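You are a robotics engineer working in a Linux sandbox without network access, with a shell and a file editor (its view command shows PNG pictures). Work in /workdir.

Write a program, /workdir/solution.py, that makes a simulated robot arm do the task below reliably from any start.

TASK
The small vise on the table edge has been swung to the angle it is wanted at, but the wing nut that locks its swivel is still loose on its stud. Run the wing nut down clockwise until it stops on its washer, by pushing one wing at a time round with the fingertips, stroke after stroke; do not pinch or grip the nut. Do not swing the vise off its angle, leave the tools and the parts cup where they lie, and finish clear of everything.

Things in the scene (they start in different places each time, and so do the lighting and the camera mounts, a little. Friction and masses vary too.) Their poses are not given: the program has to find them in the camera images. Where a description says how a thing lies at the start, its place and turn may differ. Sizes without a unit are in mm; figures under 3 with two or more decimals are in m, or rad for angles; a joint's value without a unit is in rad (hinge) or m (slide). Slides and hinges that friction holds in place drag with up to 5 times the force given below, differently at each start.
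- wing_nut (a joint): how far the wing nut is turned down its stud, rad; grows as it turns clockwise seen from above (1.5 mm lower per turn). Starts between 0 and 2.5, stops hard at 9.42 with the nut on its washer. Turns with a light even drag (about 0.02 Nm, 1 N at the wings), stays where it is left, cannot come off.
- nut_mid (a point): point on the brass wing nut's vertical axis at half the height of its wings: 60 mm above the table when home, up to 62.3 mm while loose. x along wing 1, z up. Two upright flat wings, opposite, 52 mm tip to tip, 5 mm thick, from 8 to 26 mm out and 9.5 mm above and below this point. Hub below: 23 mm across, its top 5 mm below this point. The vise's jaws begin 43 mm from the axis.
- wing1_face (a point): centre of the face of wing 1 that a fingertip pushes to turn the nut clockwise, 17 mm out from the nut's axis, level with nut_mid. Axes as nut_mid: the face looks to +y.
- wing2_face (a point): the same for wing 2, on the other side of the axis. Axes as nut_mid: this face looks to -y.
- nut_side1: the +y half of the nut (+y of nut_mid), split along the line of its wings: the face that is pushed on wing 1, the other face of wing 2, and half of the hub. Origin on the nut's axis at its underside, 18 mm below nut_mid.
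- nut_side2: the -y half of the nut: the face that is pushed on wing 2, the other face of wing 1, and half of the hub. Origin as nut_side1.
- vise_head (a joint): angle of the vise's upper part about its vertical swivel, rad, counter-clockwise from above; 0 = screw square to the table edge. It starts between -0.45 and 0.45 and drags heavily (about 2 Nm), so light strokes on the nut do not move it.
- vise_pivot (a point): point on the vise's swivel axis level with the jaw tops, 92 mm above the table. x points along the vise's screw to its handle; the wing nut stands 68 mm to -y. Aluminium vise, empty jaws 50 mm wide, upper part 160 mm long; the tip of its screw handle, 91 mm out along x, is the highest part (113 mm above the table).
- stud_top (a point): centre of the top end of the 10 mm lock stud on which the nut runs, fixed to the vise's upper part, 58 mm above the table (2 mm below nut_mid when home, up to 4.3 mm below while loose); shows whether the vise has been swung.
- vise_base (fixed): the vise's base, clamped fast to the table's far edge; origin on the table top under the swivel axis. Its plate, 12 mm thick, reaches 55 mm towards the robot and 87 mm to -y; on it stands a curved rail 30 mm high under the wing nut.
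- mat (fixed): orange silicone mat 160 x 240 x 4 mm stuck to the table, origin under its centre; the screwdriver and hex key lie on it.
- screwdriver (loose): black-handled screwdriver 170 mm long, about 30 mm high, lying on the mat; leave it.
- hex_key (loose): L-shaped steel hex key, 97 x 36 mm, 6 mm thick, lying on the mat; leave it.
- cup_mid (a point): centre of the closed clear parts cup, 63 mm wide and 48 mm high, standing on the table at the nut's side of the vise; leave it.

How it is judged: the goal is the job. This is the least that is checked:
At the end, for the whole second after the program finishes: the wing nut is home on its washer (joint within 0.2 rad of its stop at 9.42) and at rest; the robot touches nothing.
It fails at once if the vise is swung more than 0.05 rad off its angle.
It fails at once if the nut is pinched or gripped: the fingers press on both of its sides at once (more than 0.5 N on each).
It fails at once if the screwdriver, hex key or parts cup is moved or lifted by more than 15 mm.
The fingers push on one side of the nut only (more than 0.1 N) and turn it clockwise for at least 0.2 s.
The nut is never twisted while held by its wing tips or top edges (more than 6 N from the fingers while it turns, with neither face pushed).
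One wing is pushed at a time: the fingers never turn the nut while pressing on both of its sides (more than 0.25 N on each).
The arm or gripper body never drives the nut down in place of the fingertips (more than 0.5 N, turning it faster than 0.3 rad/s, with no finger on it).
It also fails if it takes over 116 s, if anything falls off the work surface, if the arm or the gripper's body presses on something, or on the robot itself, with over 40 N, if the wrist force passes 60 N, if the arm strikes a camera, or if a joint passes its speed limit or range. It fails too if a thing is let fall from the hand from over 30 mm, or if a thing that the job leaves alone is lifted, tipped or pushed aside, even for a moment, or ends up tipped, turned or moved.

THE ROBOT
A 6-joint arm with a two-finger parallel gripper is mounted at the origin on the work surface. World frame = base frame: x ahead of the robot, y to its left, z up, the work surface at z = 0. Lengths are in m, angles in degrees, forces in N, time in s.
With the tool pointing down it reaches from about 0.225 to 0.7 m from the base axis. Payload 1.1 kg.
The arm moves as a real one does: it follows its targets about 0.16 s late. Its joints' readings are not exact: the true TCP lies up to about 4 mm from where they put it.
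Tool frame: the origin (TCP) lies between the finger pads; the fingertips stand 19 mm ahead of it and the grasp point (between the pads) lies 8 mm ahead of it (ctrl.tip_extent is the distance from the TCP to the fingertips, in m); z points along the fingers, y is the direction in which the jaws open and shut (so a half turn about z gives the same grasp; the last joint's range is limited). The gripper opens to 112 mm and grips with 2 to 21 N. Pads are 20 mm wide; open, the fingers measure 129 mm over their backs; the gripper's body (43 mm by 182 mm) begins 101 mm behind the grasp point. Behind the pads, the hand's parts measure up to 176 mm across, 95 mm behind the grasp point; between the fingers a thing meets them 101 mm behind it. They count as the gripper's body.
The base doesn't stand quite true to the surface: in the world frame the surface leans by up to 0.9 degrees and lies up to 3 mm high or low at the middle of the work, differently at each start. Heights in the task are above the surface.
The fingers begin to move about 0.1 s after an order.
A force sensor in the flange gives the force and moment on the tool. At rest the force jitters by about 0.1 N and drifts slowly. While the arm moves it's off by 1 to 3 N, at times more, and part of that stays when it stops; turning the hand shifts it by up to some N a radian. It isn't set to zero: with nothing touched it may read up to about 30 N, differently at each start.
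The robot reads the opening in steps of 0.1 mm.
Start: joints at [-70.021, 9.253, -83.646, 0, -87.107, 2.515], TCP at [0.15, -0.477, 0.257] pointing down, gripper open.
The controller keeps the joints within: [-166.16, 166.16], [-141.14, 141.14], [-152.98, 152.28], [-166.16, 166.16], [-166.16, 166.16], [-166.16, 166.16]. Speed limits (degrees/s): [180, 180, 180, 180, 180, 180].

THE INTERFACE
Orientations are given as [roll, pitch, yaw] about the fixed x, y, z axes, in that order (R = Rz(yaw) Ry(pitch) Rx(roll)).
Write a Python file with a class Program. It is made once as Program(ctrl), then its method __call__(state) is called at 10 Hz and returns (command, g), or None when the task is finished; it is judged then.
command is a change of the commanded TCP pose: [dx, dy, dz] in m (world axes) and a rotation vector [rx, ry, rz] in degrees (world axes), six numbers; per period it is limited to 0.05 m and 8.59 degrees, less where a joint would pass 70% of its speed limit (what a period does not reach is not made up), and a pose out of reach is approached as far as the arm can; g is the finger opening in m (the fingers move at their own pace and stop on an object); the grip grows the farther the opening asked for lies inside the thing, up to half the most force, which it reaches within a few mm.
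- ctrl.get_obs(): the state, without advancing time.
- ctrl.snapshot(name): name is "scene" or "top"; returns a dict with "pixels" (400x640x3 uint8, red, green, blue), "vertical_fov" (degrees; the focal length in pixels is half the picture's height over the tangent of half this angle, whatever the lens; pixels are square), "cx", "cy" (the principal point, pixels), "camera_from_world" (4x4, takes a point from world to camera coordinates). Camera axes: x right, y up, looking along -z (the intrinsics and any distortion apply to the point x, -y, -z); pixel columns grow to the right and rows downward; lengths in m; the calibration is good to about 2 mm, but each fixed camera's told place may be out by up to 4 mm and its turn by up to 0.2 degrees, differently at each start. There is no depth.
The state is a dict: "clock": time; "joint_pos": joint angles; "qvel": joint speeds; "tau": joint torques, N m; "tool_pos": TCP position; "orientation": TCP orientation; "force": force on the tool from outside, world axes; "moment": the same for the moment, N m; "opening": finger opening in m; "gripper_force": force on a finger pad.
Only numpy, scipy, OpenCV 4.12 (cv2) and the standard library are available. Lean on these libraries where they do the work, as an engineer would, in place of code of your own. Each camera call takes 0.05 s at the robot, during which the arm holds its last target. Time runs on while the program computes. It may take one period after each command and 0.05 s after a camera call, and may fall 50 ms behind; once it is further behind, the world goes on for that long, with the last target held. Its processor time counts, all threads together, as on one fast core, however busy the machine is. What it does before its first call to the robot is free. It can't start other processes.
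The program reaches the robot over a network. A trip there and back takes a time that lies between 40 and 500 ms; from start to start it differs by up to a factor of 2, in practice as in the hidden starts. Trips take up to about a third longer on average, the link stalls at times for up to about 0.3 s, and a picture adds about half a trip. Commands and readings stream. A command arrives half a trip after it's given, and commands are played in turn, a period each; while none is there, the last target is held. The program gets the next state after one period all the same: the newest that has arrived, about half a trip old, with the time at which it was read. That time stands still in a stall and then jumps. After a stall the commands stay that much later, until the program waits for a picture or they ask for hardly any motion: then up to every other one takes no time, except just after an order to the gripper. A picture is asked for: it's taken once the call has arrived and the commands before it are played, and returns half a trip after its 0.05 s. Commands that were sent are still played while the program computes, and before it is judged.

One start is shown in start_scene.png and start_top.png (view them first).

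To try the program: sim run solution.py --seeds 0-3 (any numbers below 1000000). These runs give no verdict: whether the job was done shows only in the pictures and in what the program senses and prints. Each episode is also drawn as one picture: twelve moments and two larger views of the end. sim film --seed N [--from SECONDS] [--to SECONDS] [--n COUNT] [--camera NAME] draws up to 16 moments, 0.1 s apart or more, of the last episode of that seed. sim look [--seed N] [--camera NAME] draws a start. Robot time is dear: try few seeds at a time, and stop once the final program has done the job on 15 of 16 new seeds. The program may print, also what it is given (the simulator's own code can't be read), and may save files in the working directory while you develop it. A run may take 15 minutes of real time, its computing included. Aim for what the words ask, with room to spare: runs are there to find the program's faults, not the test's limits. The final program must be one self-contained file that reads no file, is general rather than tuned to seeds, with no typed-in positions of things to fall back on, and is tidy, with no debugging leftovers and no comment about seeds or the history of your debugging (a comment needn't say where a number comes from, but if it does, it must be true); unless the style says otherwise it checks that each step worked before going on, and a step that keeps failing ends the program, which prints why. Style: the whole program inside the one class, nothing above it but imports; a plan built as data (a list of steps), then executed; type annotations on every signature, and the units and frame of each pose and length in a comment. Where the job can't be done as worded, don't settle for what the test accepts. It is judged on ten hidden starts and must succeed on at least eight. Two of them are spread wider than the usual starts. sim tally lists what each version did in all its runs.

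View /workdir/start_scene.png

View /workdir/start_top.png

```bash
cd /workdir; ls -la; sim --help; sim run --help; sim look --help; sim film --help; nproc; python3 -c "import cv2,scipy,sys;print(cv2.__version__,scipy.__version__,sys.version)"; python3 -c "import matplotlib"
```

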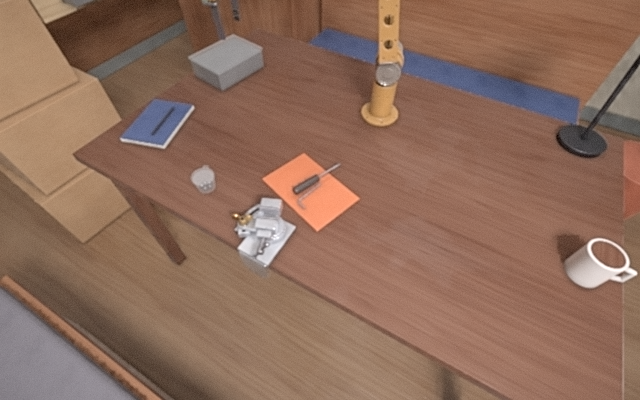

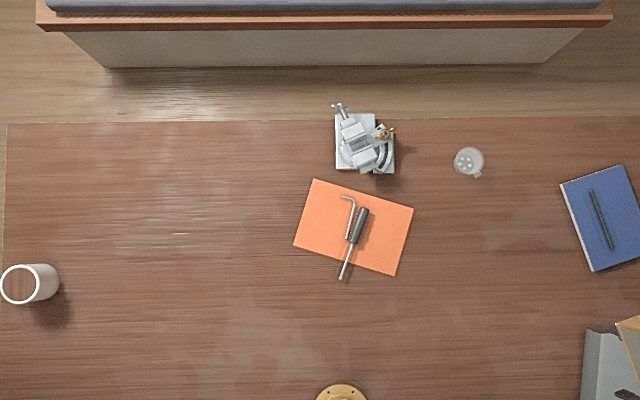

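```text
total 708
drwxr-xr-x  3 agent agent   4096 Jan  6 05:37 .
drwxr-xr-x 23 root  root    4096 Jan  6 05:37 ..
drwxr-xr-x  2 agent agent   4096 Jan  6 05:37 pics
-rw-r--r--  1 agent agent 371580 Jan  1  1970 start_scene.png
-rw-r--r--  1 agent agent 339300 Jan  1  1970 start_top.png
usage: sim [-h] {run,look,film,tally} ...

positional arguments:
  {run,look,film,tally}

options:
  -h, --help            show this help message and exit
usage: sim run [-h] [--seeds SEEDS] [--film] program

positional arguments:
  program

options:
  -h, --help     show this help message and exit
  --seeds SEEDS
  --film
usage: sim look [-h] [--seed SEED] [--camera CAMERA]

options:
  -h, --help       show this help message and exit
  --seed SEED
  --camera CAMERA
usage: sim film [-h] [--seed SEED] [--from START] [--to STOP] [--n N]
                [--camera CAMERA]

options:
  -h, --help       show this help message and exit
  --seed SEED
  --from START
  --to STOP
  --n N
  --camera CAMERA
4
4.12.0 1.16.1 3.13.15 (main, Aug  5 2026, 12:25:43) [GCC 15.3.0]
Traceback (most recent call last):
  File "<string>", line 1, in <module>
    import matplotlib
ModuleNotFoundError: No module named 'matplotlib'
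```

```bash
cd /workdir; mkdir -p data; cat > grab.py <<'E'
import numpy as np, pickle, time, os
class Program:
    def __init__(s, ctrl):
        s.c=ctrl
    def __call__(s, st):
        d={'st':st}
        for n in ('top','scene'):
            d[n]=[s.c.snapshot(n) for _ in range(2)]
        k=len(os.listdir('/workdir/data'))
        pickle.dump(d,open('/workdir/data/g_%.5f.pkl'%abs(d['top'][0]['camera_from_world'][0][3]),'wb'))
        print(st, s.c.get_obs()['clock'], s.c.tip_extent, [a for a in dir(s.c) if a[0]!='_'])
        for n in ('top','scene'):
            print({k:v for k,v in d[n][0].items() if k!='pixels'}, np.linalg.inv(d[n][0]['camera_from_world'])[:3,3])
        return None
E
time sim run grab.py --seeds 0-3; sim look --seed 1; sim look --seed 1 --camera top; ls data pics
```

```text
seed 0: ran (4.06 s)
  peaks (forces smoothed over 0.04 s; joint_speed as a share of its limit): {'wrist_N': 0.03, 'joint_speed': 0.0}
  printed:
    {'clock': 0.0, 'joint_pos': array([-69.88096657,   9.25333825, -84.024946  ,   0.16651464,
           -87.01399397,   2.51158845]), 'qvel': array([-0.01137337, -0.02890142, -0.04883464, -0.09202297, -0.03557412,
            0.01925561]), 'tau': array([-2.47913782e-02, -1.18146236e+01,  7.71671009e+00, -4.50328849e-01,
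           -2.31720505e-03,  2.77264307e-03]), 'tool_pos': array([ 0.15146606, -0.47473041,  0.25446693]), 'orientation': array([-179.84672406,    0.29929509,  -72.40125293]), 'force': array([  4.27864094,   7.94665737, -13.2929876 ]), 'moment': array([ 0.26683008, -0.01985518,  0.07520905]), 'gripper_force': 0.0, 'opening': 0.111622} 2.5083 0.019 ['PlanningError', 'get_obs', 'snapshot', 'tip_extent']
    {'vertical_fov': 41.16745772771317, 'cx': 327.73947548989565, 'cy': 200.63737130118537, 'camera_from_world': array([[-0.00592364, -0.9999637 , -0.00612378,  0.02477839],
           [ 0.99503209, -0.00650279,  0.09934208, -0.47269103],
           [-0.09937829, -0.00550489,  0.9950345 , -1.17757907],
           [ 0.        ,  0.        ,  0.        ,  1.        ]])} [0.35346372 0.01522124 1.21884165]
    {'vertical_fov': 62.89781245448532, 'cx': 319.1267341964022, 'cy': 198.7490645890022, 'camera_from_world': array([[-0.45440638,  0.89069298,  0.01344823,  0.17298795],
           [-0.71872874, -0.3755103 ,  0.58516751,  0.29612608],
           [ 0.52625454,  0.25623822,  0.81080092, -1.15631905],
           [ 0.        ,  0.        ,  0.        ,  1.        ]])} [0.8999593  0.25341238 0.76193481]
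seed 1: ran (3.26 s)
  peaks (forces smoothed over 0.04 s; joint_speed as a share of its limit): {'wrist_N': 0.46, 'joint_speed': 0.0}
  printed:
    {'clock': 0.0, 'joint_pos': array([-70.16709465,   9.43772127, -84.02416692,   0.16583519,
           -86.93080421,   2.5218953 ]), 'qvel': array([-0.28627408, -0.64171438,  0.82210066, -0.4737072 ,  0.04620746,
            0.13499458]), 'tau': array([ 1.46443401e-01, -9.80597903e+00,  7.69057027e+00, -4.40987581e-01,
           -8.51091521e-03,  6.40697573e-03]), 'tool_pos': array([ 0.14929898, -0.47606133,  0.25286755]), 'orientation': array([-179.85190356,    0.39960867,  -72.69792013]), 'force': array([ 1.10689095, -7.77319951, -3.43310319]), 'moment': array([0.02767916, 0.00159019, 0.02297401]), 'gripper_force': 0.0, 'opening': 0.111622} 1.825 0.019 ['PlanningError', 'get_obs', 'snapshot', 'tip_extent']
    {'vertical_fov': 41.16745772771317, 'cx': 327.73947548989565, 'cy': 200.63737130118537, 'camera_from_world': array([[-2.01667652e-02, -9.99796504e-01, -5.02907917e-04,
             4.39803661e-02],
           [ 9.95122993e-01, -2.01210711e-02,  9.65679644e-02,
            -4.70827230e-01],
           [-9.65584322e-02,  1.44700824e-03,  9.95326266e-01,
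            -1.20030700e+00],
           [ 0.00000000e+00,  0.00000000e+00,  0.00000000e+00,
             1.00000000e+00]])} [0.35351818 0.03623472 1.24018603]
    {'vertical_fov': 62.89781245448532, 'cx': 319.1267341964022, 'cy': 198.7490645890022, 'camera_from_world': array([[-0.39880911,  0.9169815 ,  0.00980944,  0.1375695 ],
           [-0.72607707, -0.32227968,  0.60741082,  0.30355462],
           [ 0.56014586,  0.23511856,  0.79432731, -1.13422154],
           [ 0.        ,  0.        ,  0.        ,  1.        ]])} [0.91059753 0.23835733 0.7152113 ]
seed 2: ran (3.13 s)
  peaks (forces smoothed over 0.04 s; joint_speed as a share of its limit): {'wrist_N': 0.14, 'joint_speed': 0.0}
  printed:
    {'clock': 0.0, 'joint_pos': array([-69.8774393 ,   9.25351233, -84.02510849,   0.16665925,
           -87.07190199,   2.51267214]), 'qvel': array([-0.04679331, -0.05228675,  0.08208483, -0.1330517 , -0.00480927,
           -0.11878628]), 'tau': array([-5.98304975e-02, -1.18110849e+01,  7.71587898e+00, -4.47953117e-01,
           -7.92985982e-04, -4.96399111e-03]), 'tool_pos': array([ 0.15139278, -0.47443902,  0.25446577]), 'orientation': array([-179.84913811,    0.35749272,  -72.39866333]), 'force': array([ -0.32237842,  -2.79975918, -11.4602212 ]), 'moment': array([ 0.05716345, -0.17296178,  0.04227921]), 'gripper_force': 0.0, 'opening': 0.111622} 1.65 0.019 ['PlanningError', 'get_obs', 'snapshot', 'tip_extent']
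    {'vertical_fov': 41.16745772771317, 'cx': 327.73947548989565, 'cy': 200.63737130118537, 'camera_from_world': array([[ 0.01482883, -0.99975499,  0.01643355,  0.01468976],
           [ 0.99423148,  0.01648896,  0.10598057, -0.47473491],
           [-0.10622558,  0.01476719,  0.9942324 , -1.1980482 ],
           [ 0.        ,  0.        ,  0.        ,  1.        ]])} [0.34451521 0.04020585 1.2412096 ]
    {'vertical_fov': 62.89781245448532, 'cx': 319.1267341964022, 'cy': 198.7490645890022, 'camera_from_world': array([[-0.4568684 ,  0.88951095, -0.00644476,  0.19590958],
           [-0.71506875, -0.36294312,  0.59745207,  0.30231681],
           [ 0.52910107,  0.27756542,  0.80187873, -1.15677317],
           [ 0.        ,  0.        ,  0.        ,  1.        ]])} [0.91773213 0.25654032 0.74823458]
seed 3: ran (3.78 s)
  peaks (forces smoothed over 0.04 s; joint_speed as a share of its limit): {'wrist_N': 0.21, 'joint_speed': 0.0}
  printed:
    {'clock': 0.0, 'joint_pos': array([-69.8799993 ,   9.25333087, -84.02555977,   0.16343747,
           -87.09943641,   2.36932258]), 'qvel': array([-0.16632516,  0.01320471, -0.03403019,  0.35386445,  0.02686817,
            0.12428037]), 'tau': array([-1.98417060e-01, -1.19463261e+01,  7.70307204e+00, -4.48134728e-01,
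           -1.54792407e-01, -9.62194331e-04]), 'tool_pos': array([ 0.15130612, -0.47431541,  0.25446682]), 'orientation': array([-179.85260699,    0.38476109,  -72.25763628]), 'force': array([3.8108876 , 0.12272272, 0.62552303]), 'moment': array([-0.01240203, -0.04795928,  0.03787901]), 'gripper_force': 0.0, 'opening': 0.111622} 2.3083 0.019 ['PlanningError', 'get_obs', 'snapshot', 'tip_extent']
    {'vertical_fov': 41.16745772771317, 'cx': 327.73947548989565, 'cy': 200.63737130118537, 'camera_from_world': array([[ 0.02346743, -0.9996342 , -0.01344402,  0.03945549],
           [ 0.99575075,  0.0221742 ,  0.08937978, -0.45257321],
           [-0.08904897, -0.0154844 ,  0.99590688, -1.20327449],
           [ 0.        ,  0.        ,  0.        ,  1.        ]])} [0.34257384 0.03084452 1.23933068]
    {'vertical_fov': 62.89781245448532, 'cx': 319.1267341964022, 'cy': 198.7490645890022, 'camera_from_world': array([[-0.43879284,  0.898556  , -0.00761271,  0.18345113],
           [-0.73158081, -0.35230873,  0.58366778,  0.31127671],
           [ 0.52177616,  0.26167855,  0.81195688, -1.14782827],
           [ 0.        ,  0.        ,  0.        ,  1.        ]])} [0.90713054 0.24518643 0.75170143]
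4 run
picture: /workdir/pics/look_1.png
picture: /workdir/pics/look_2.png
data:
g_0.01469.pkl
g_0.02478.pkl
g_0.03946.pkl
g_0.04398.pkl

pics:
look_1.png
look_2.png

real	0m5.996s
user	0m0.030s
sys	0m0.006s
```

```bash
cd /workdir; cat > crop.py <<'E'
import pickle,glob,cv2,numpy as np
def proj(s,P):
    P=np.atleast_2d(P);T=s['camera_from_world'];q=P@T[:3,:3].T+T[:3,3];f=200/np.tan(np.radians(s['vertical_fov'])/2)
    return np.c_[s['cx']+f*q[:,0]/-q[:,2],s['cy']+f*q[:,1]/q[:,2]]
if __name__=='__main__':
  rows=[]
  for f in sorted(glob.glob('data/g_*')):
    d=pickle.load(open(f,'rb'))
    rows.append(np.hstack([d['top'][0]['pixels'],d['scene'][0]['pixels']]))
  cv2.imwrite('a.png',np.vstack(rows)[...,::-1])
E
python3 crop.py; python3 -c "
import cv2
for i in (1,2):print(cv2.imread('pics/look_%d.png'%i).shape)"; sim look --seed 1 --camera foo
```

View /workdir/a.png

View /workdir/pics/look_1.png

```text
(400, 640, 3)
(400, 640, 3)
refused: cameras: scene, top
```

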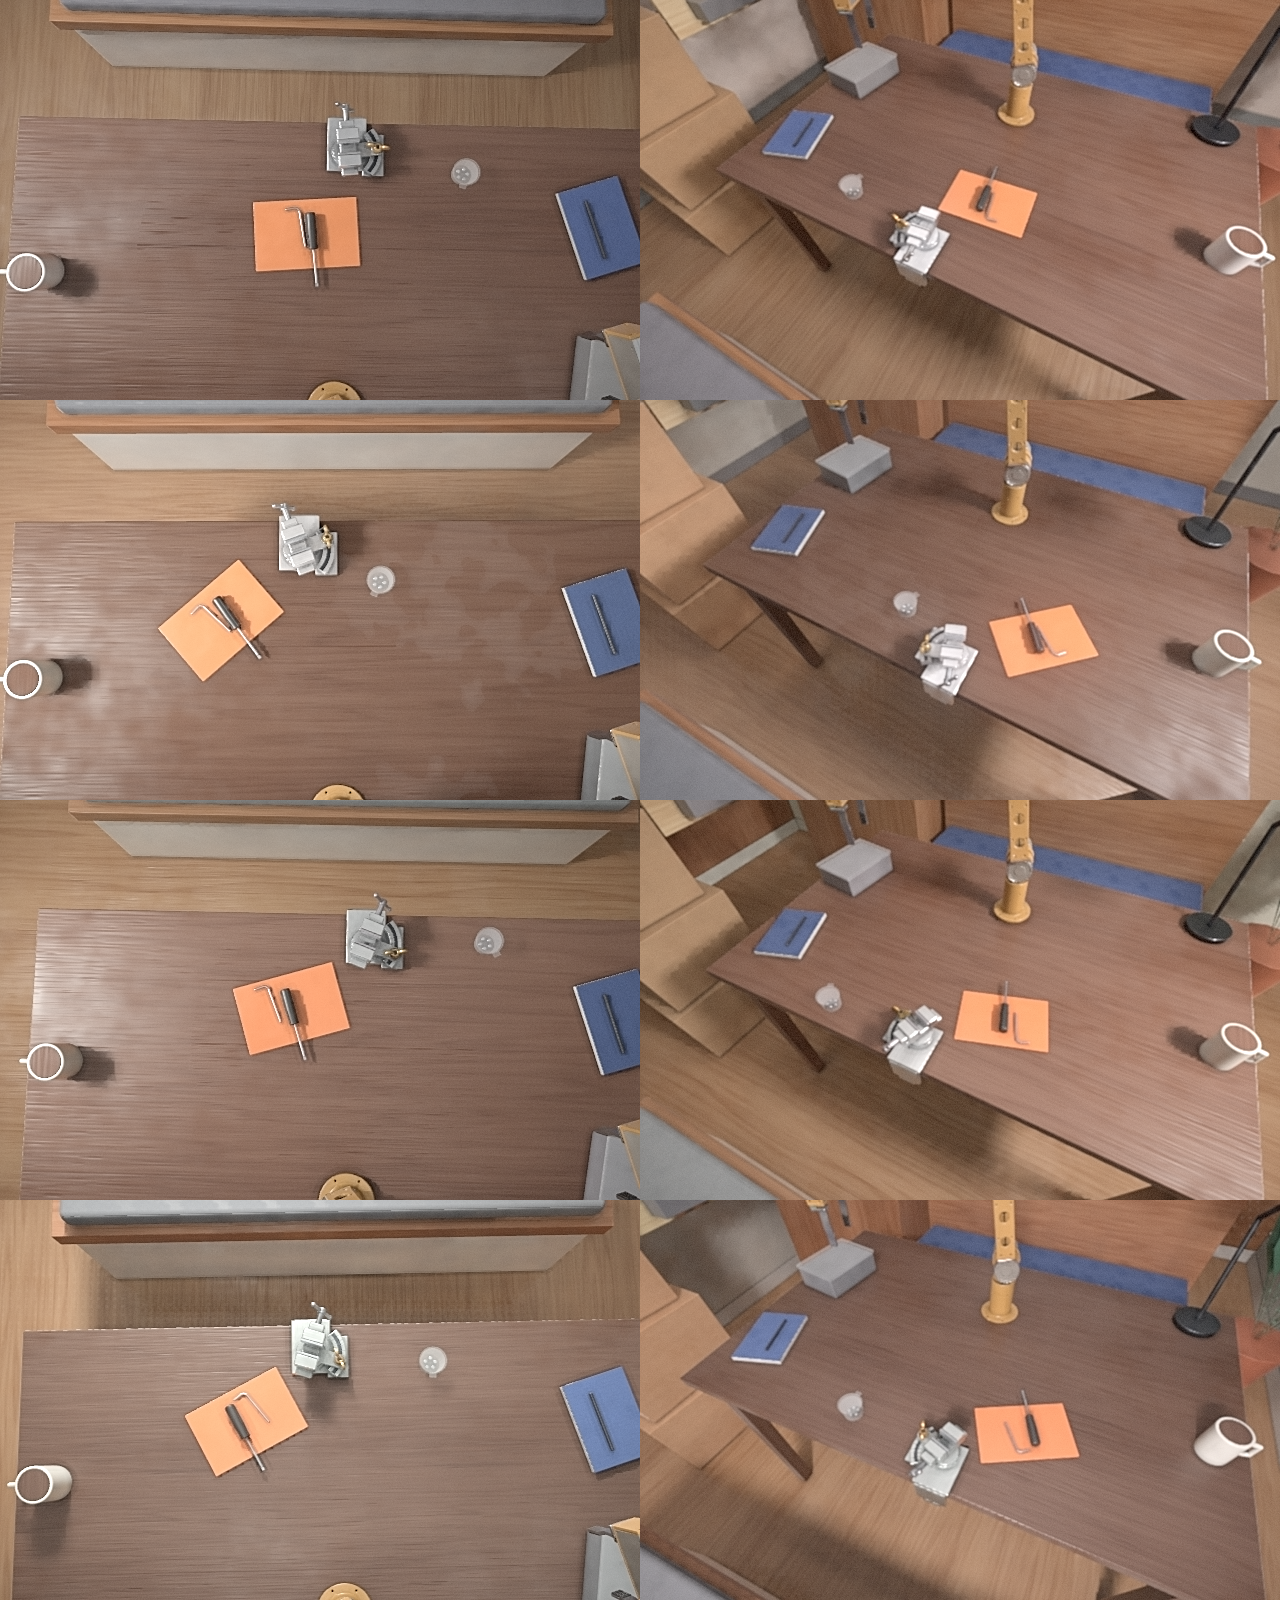

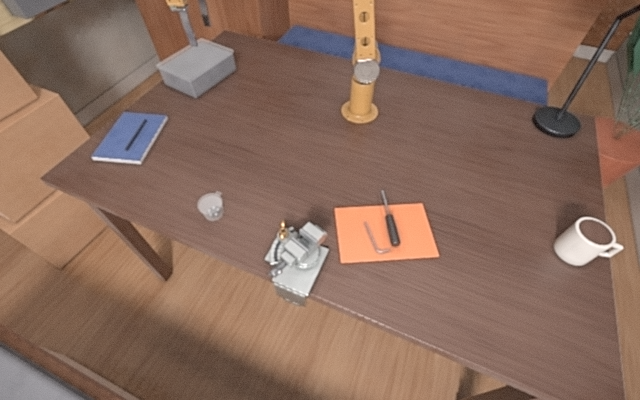

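```bash
cd /workdir; cat > z.py <<'E'
import pickle,glob,cv2,numpy as np
cs=[((360,145),(280,235)),((310,142),(305,255)),((378,135),(272,235)),((322,143),(297,258))]
rows=[]
for f,c in zip(sorted(glob.glob('data/g_*')),cs):
    d=pickle.load(open(f,'rb'))
    r=[]
    for n,(u,v) in zip(('top','scene'),c):
        r.append(cv2.resize(d[n][0]['pixels'][v-45:v+45,u-45:u+45],None,fx=5,fy=5,interpolation=cv2.INTER_CUBIC))
        print(n,np.std(d[n][0]['pixels'].astype(float)-d[n][1]['pixels']))
    rows.append(np.vstack(r))
cv2.imwrite('a.png',np.hstack(rows)[...,::-1])
E
python3 z.py
```

View /workdir/a.png

```text
top 3.561626058319562
scene 4.173942262584801
top 3.132408474986407
scene 4.118329013854823
top 3.257725785601697
scene 4.100288083234824
top 3.1851274049898204
scene 4.18715614726221
```

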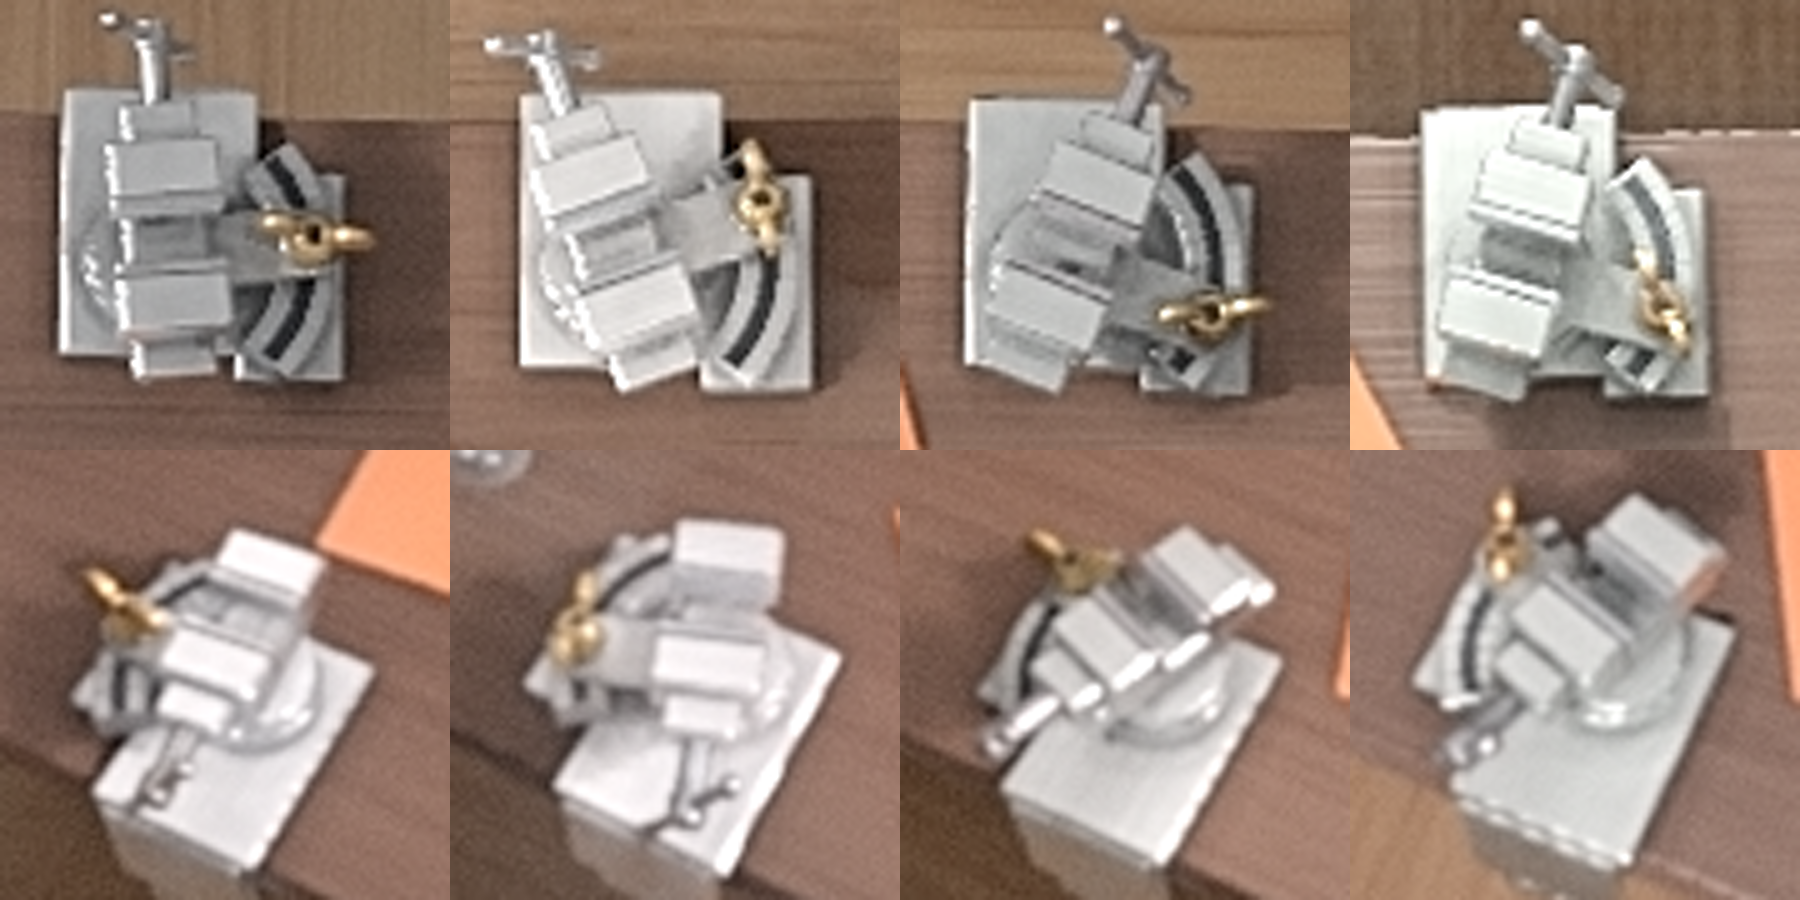

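```bash
cd /workdir; mkdir -p looks; for s in $(seq 100 127); do p=$(sim look --seed $s --camera top | awk '{print $2}'); mv $p looks/top_$s.png; done; ls looks | wc -l
cat > vis.py <<'E'
import numpy as np, cv2, pickle, glob, time
from scipy import optimize, special
def sample(s,img,P):
    T=s['camera_from_world'];q=P@T[:3,:3].T+T[:3,3];f=200/np.tan(np.radians(s['vertical_fov'])/2)
    u=s['cx']-f*q[...,0]/q[...,2];v=s['cy']+f*q[...,1]/q[...,2]
    return cv2.remap(img,u.astype('f4'),v.astype('f4'),cv2.INTER_LINEAR)
def grid(c,a,xs,ys,z):
    X,Y=np.meshgrid(xs,ys,indexing='ij')
    return np.stack([c[0]+np.cos(a)*X-np.sin(a)*Y,c[1]+np.sin(a)*X+np.cos(a)*Y,np.full_like(X,z)],-1)
def brass(p):
    r,g,b=cv2.split(p);return np.clip((g-b-0.5*(r-g))/(g+40),0,0.25)*4
def shape(X,Y,a):
    u=X*np.cos(a)+Y*np.sin(a);v=-X*np.sin(a)+Y*np.cos(a)
    d=np.minimum(np.maximum(abs(u)-.026,abs(v)-.0035),np.hypot(u,v)-.0115)
    return special.expit(-d/.0012)
def find(s):
    p=s['pixels'].astype('f4');B=brass(p)
    grey=((p.max(2)-p.min(2)<0.14*p.max(2))&(p.max(2)>80)).astype('f4')
    G=grid((0,0),0,np.arange(.25,.8,.002),np.arange(-.45,.45,.002),.062)
    b=sample(s,B,G);g=cv2.blur(sample(s,grey,G+[0,.05,0]),(41,41))
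    k=grid((0,0),0,np.arange(-17,18)*.002,np.arange(-17,18)*.002,0)
    sc=[]
    A=np.arange(12)*np.pi/12
    for a in A:
        t=shape(k[...,0],k[...,1],a);t-=t.mean();t/=(t*t).sum()
        sc.append(cv2.filter2D(b,-1,t.astype('f4'))*(g>.4))
    sc=np.array(sc);i=np.unravel_index(sc.argmax(),sc.shape);c=G[i[1],i[2],:2]
    m=sc.max(0);m[np.linalg.norm(G[...,:2]-c,axis=2)<.04]=0
    W=grid(c,0,np.arange(-.034,.0341,.001),np.arange(-.034,.0341,.001),.062);w=sample(s,B,W)
    def res(x):return (x[3]*shape(W[...,0]-x[0],W[...,1]-x[1],x[2])-w).ravel()
    r=optimize.least_squares(res,[*c,A[i[0]],1],x_scale=[.001,.001,.05,.1])
    x=r.x;q=1-2*r.cost/(w*w).sum()
    gr=p.mean(2);As=np.arange(-.7,.7,.01);E=[]
    for a in As:
        pr=sample(s,gr,grid(x[:2],a,np.arange(-.06,.06,.001),np.arange(.046,.0901,.002),.092)).mean(1)
        E.append((np.diff(pr)**2).sum())
    return x,q,sc.max(),m.max(),g[i[1],i[2]],As[np.argmax(E)],max(E)/np.median(E)
if __name__=='__main__':
    S=[pickle.load(open(f,'rb'))['top'][0] for f in sorted(glob.glob('data/g_*'))]
    S+=[dict(S[0],pixels=cv2.imread(f)[...,::-1].copy()) for f in sorted(glob.glob('looks/top*'))]
    T=[]
    for s in S:
        t=time.time();x,q,s1,s2,g,a,e=find(s)
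        print(np.round(x,3),'q %.2f s %.2f %.2f g %.2f vise %.2f e %.1f joint %.2f t %.2f'%(q,s1,s2,g,a,e,(a-x[2]+.3)%np.pi-.3,time.time()-t))
        im=sample(s,s['pixels'],grid(x[:2],a,np.arange(.08,-.08,-.0007),np.arange(.11,-.04,-.0007),.092)).copy()
        T.append(im)
    cv2.imwrite('a.png',np.vstack([np.hstack(T[i:i+8]) for i in range(0,32,8)])[...,::-1])
E
python3 vis.py
```

View /workdir/a.png

```text
28
[ 0.594 -0.088  1.409  0.465] q 0.81 s 0.42 0.13 g 0.87 vise 0.09 e 5.0 joint 1.82 t 0.22
[0.61  0.022 0.126 0.523] q 0.80 s 0.46 0.09 g 0.95 vise 0.33 e 4.2 joint 0.20 t 0.20
[ 0.559 -0.099  1.705  0.512] q 0.80 s 0.45 0.14 g 0.79 vise -0.37 e 6.8 joint 1.07 t 0.18
[0.557 0.006 0.409 0.488] q 0.63 s 0.34 0.07 g 0.83 vise -0.30 e 6.1 joint 2.43 t 0.19
[0.586 0.024 2.782 0.378] q 0.84 s 0.37 0.08 g 0.98 vise -0.05 e 4.4 joint 0.31 t 0.17
[ 0.637 -0.022  0.912  0.487] q 0.83 s 0.45 0.12 g 0.91 vise 0.34 e 3.4 joint 2.57 t 0.18
[ 0.599 -0.018  2.201  0.514] q 0.86 s 0.48 0.13 g 0.93 vise 0.25 e 5.4 joint 1.19 t 0.17
[ 0.639 -0.096  0.012  0.564] q 0.77 s 0.48 0.15 g 0.93 vise 0.40 e 5.6 joint 0.39 t 0.17
[ 0.612 -0.045  1.263  0.46 ] q 0.83 s 0.44 0.13 g 0.90 vise 0.20 e 4.3 joint 2.08 t 0.18
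[ 0.589 -0.127  1.487  0.633] q 0.74 s 0.51 0.12 g 0.89 vise -0.10 e 6.1 joint 1.55 t 0.18
[ 0.626 -0.143  0.057  0.458] q 0.82 s 0.40 0.12 g 0.94 vise 0.47 e 8.2 joint 0.41 t 0.18
[ 0.605 -0.043  2.944  0.479] q 0.85 s 0.44 0.13 g 0.97 vise 0.02 e 9.6 joint 0.22 t 0.17
[ 0.557 -0.04   2.823  0.484] q 0.82 s 0.42 0.13 g 0.93 vise -0.24 e 4.8 joint 0.08 t 0.18
[0.607 0.024 2.759 0.312] q 0.89 s 0.30 0.08 g 0.96 vise 0.08 e 7.0 joint 0.46 t 0.17
[ 0.569 -0.069  0.765  0.498] q 0.76 s 0.41 0.10 g 0.86 vise -0.22 e 6.4 joint 2.16 t 0.18
[ 0.603 -0.11  -0.073  0.456] q 0.85 s 0.43 0.10 g 0.94 vise 0.28 e 3.4 joint 0.35 t 0.18
[0.583 0.017 1.545 0.481] q 0.76 s 0.39 0.07 g 0.77 vise -0.38 e 3.5 joint 1.22 t 0.18
[ 0.588 -0.156  0.68   0.439] q 0.80 s 0.41 0.10 g 0.91 vise 0.01 e 8.1 joint 2.47 t 0.18
[ 0.617 -0.14   1.605  0.534] q 0.78 s 0.47 0.16 g 0.90 vise 0.11 e 6.0 joint 1.65 t 0.18
[ 0.589 -0.028  2.456  0.439] q 0.83 s 0.41 0.11 g 0.78 vise -0.41 e 4.5 joint 0.28 t 0.17
[0.609 0.029 1.729 0.291] q 0.81 s 0.26 0.05 g 0.97 vise 0.01 e 7.9 joint 1.42 t 0.17
[ 0.582 -0.134  2.408  0.438] q 0.85 s 0.42 0.12 g 0.91 vise 0.03 e 6.9 joint 0.76 t 0.18
[ 0.595 -0.119  1.322  0.477] q 0.82 s 0.43 0.14 g 0.85 vise -0.27 e 5.4 joint 1.55 t 0.18
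[ 0.614 -0.023  0.17   0.498] q 0.83 s 0.45 0.09 g 0.96 vise 0.33 e 3.1 joint 0.16 t 0.19
[ 0.58  -0.122  0.442  0.333] q 0.82 s 0.32 0.14 g 0.91 vise -0.17 e 4.4 joint 2.53 t 0.18
[ 0.551 -0.012  2.055  0.439] q 0.84 s 0.40 0.06 g 0.83 vise -0.36 e 5.3 joint 0.73 t 0.18
[0.576 0.012 0.784 0.436] q 0.75 s 0.35 0.06 g 0.78 vise -0.32 e 5.3 joint 2.04 t 0.17
[ 0.577 -0.136  0.922  0.365] q 0.82 s 0.35 0.09 g 0.86 vise -0.27 e 3.5 joint 1.95 t 0.18
[0.611 0.017 1.307 0.33 ] q 0.86 s 0.31 0.14 g 0.92 vise 0.27 e 3.9 joint 2.10 t 0.17
[ 0.588 -0.059  0.83   0.477] q 0.63 s 0.33 0.06 g 0.84 vise -0.31 e 9.4 joint 2.00 t 0.19
[ 0.629 -0.052  2.858  0.455] q 0.87 s 0.42 0.15 g 0.93 vise 0.29 e 4.9 joint 0.57 t 0.17
[ 0.554 -0.03   1.731  0.376] q 0.71 s 0.29 0.10 g 0.81 vise -0.40 e 8.6 joint 1.01 t 0.18
```

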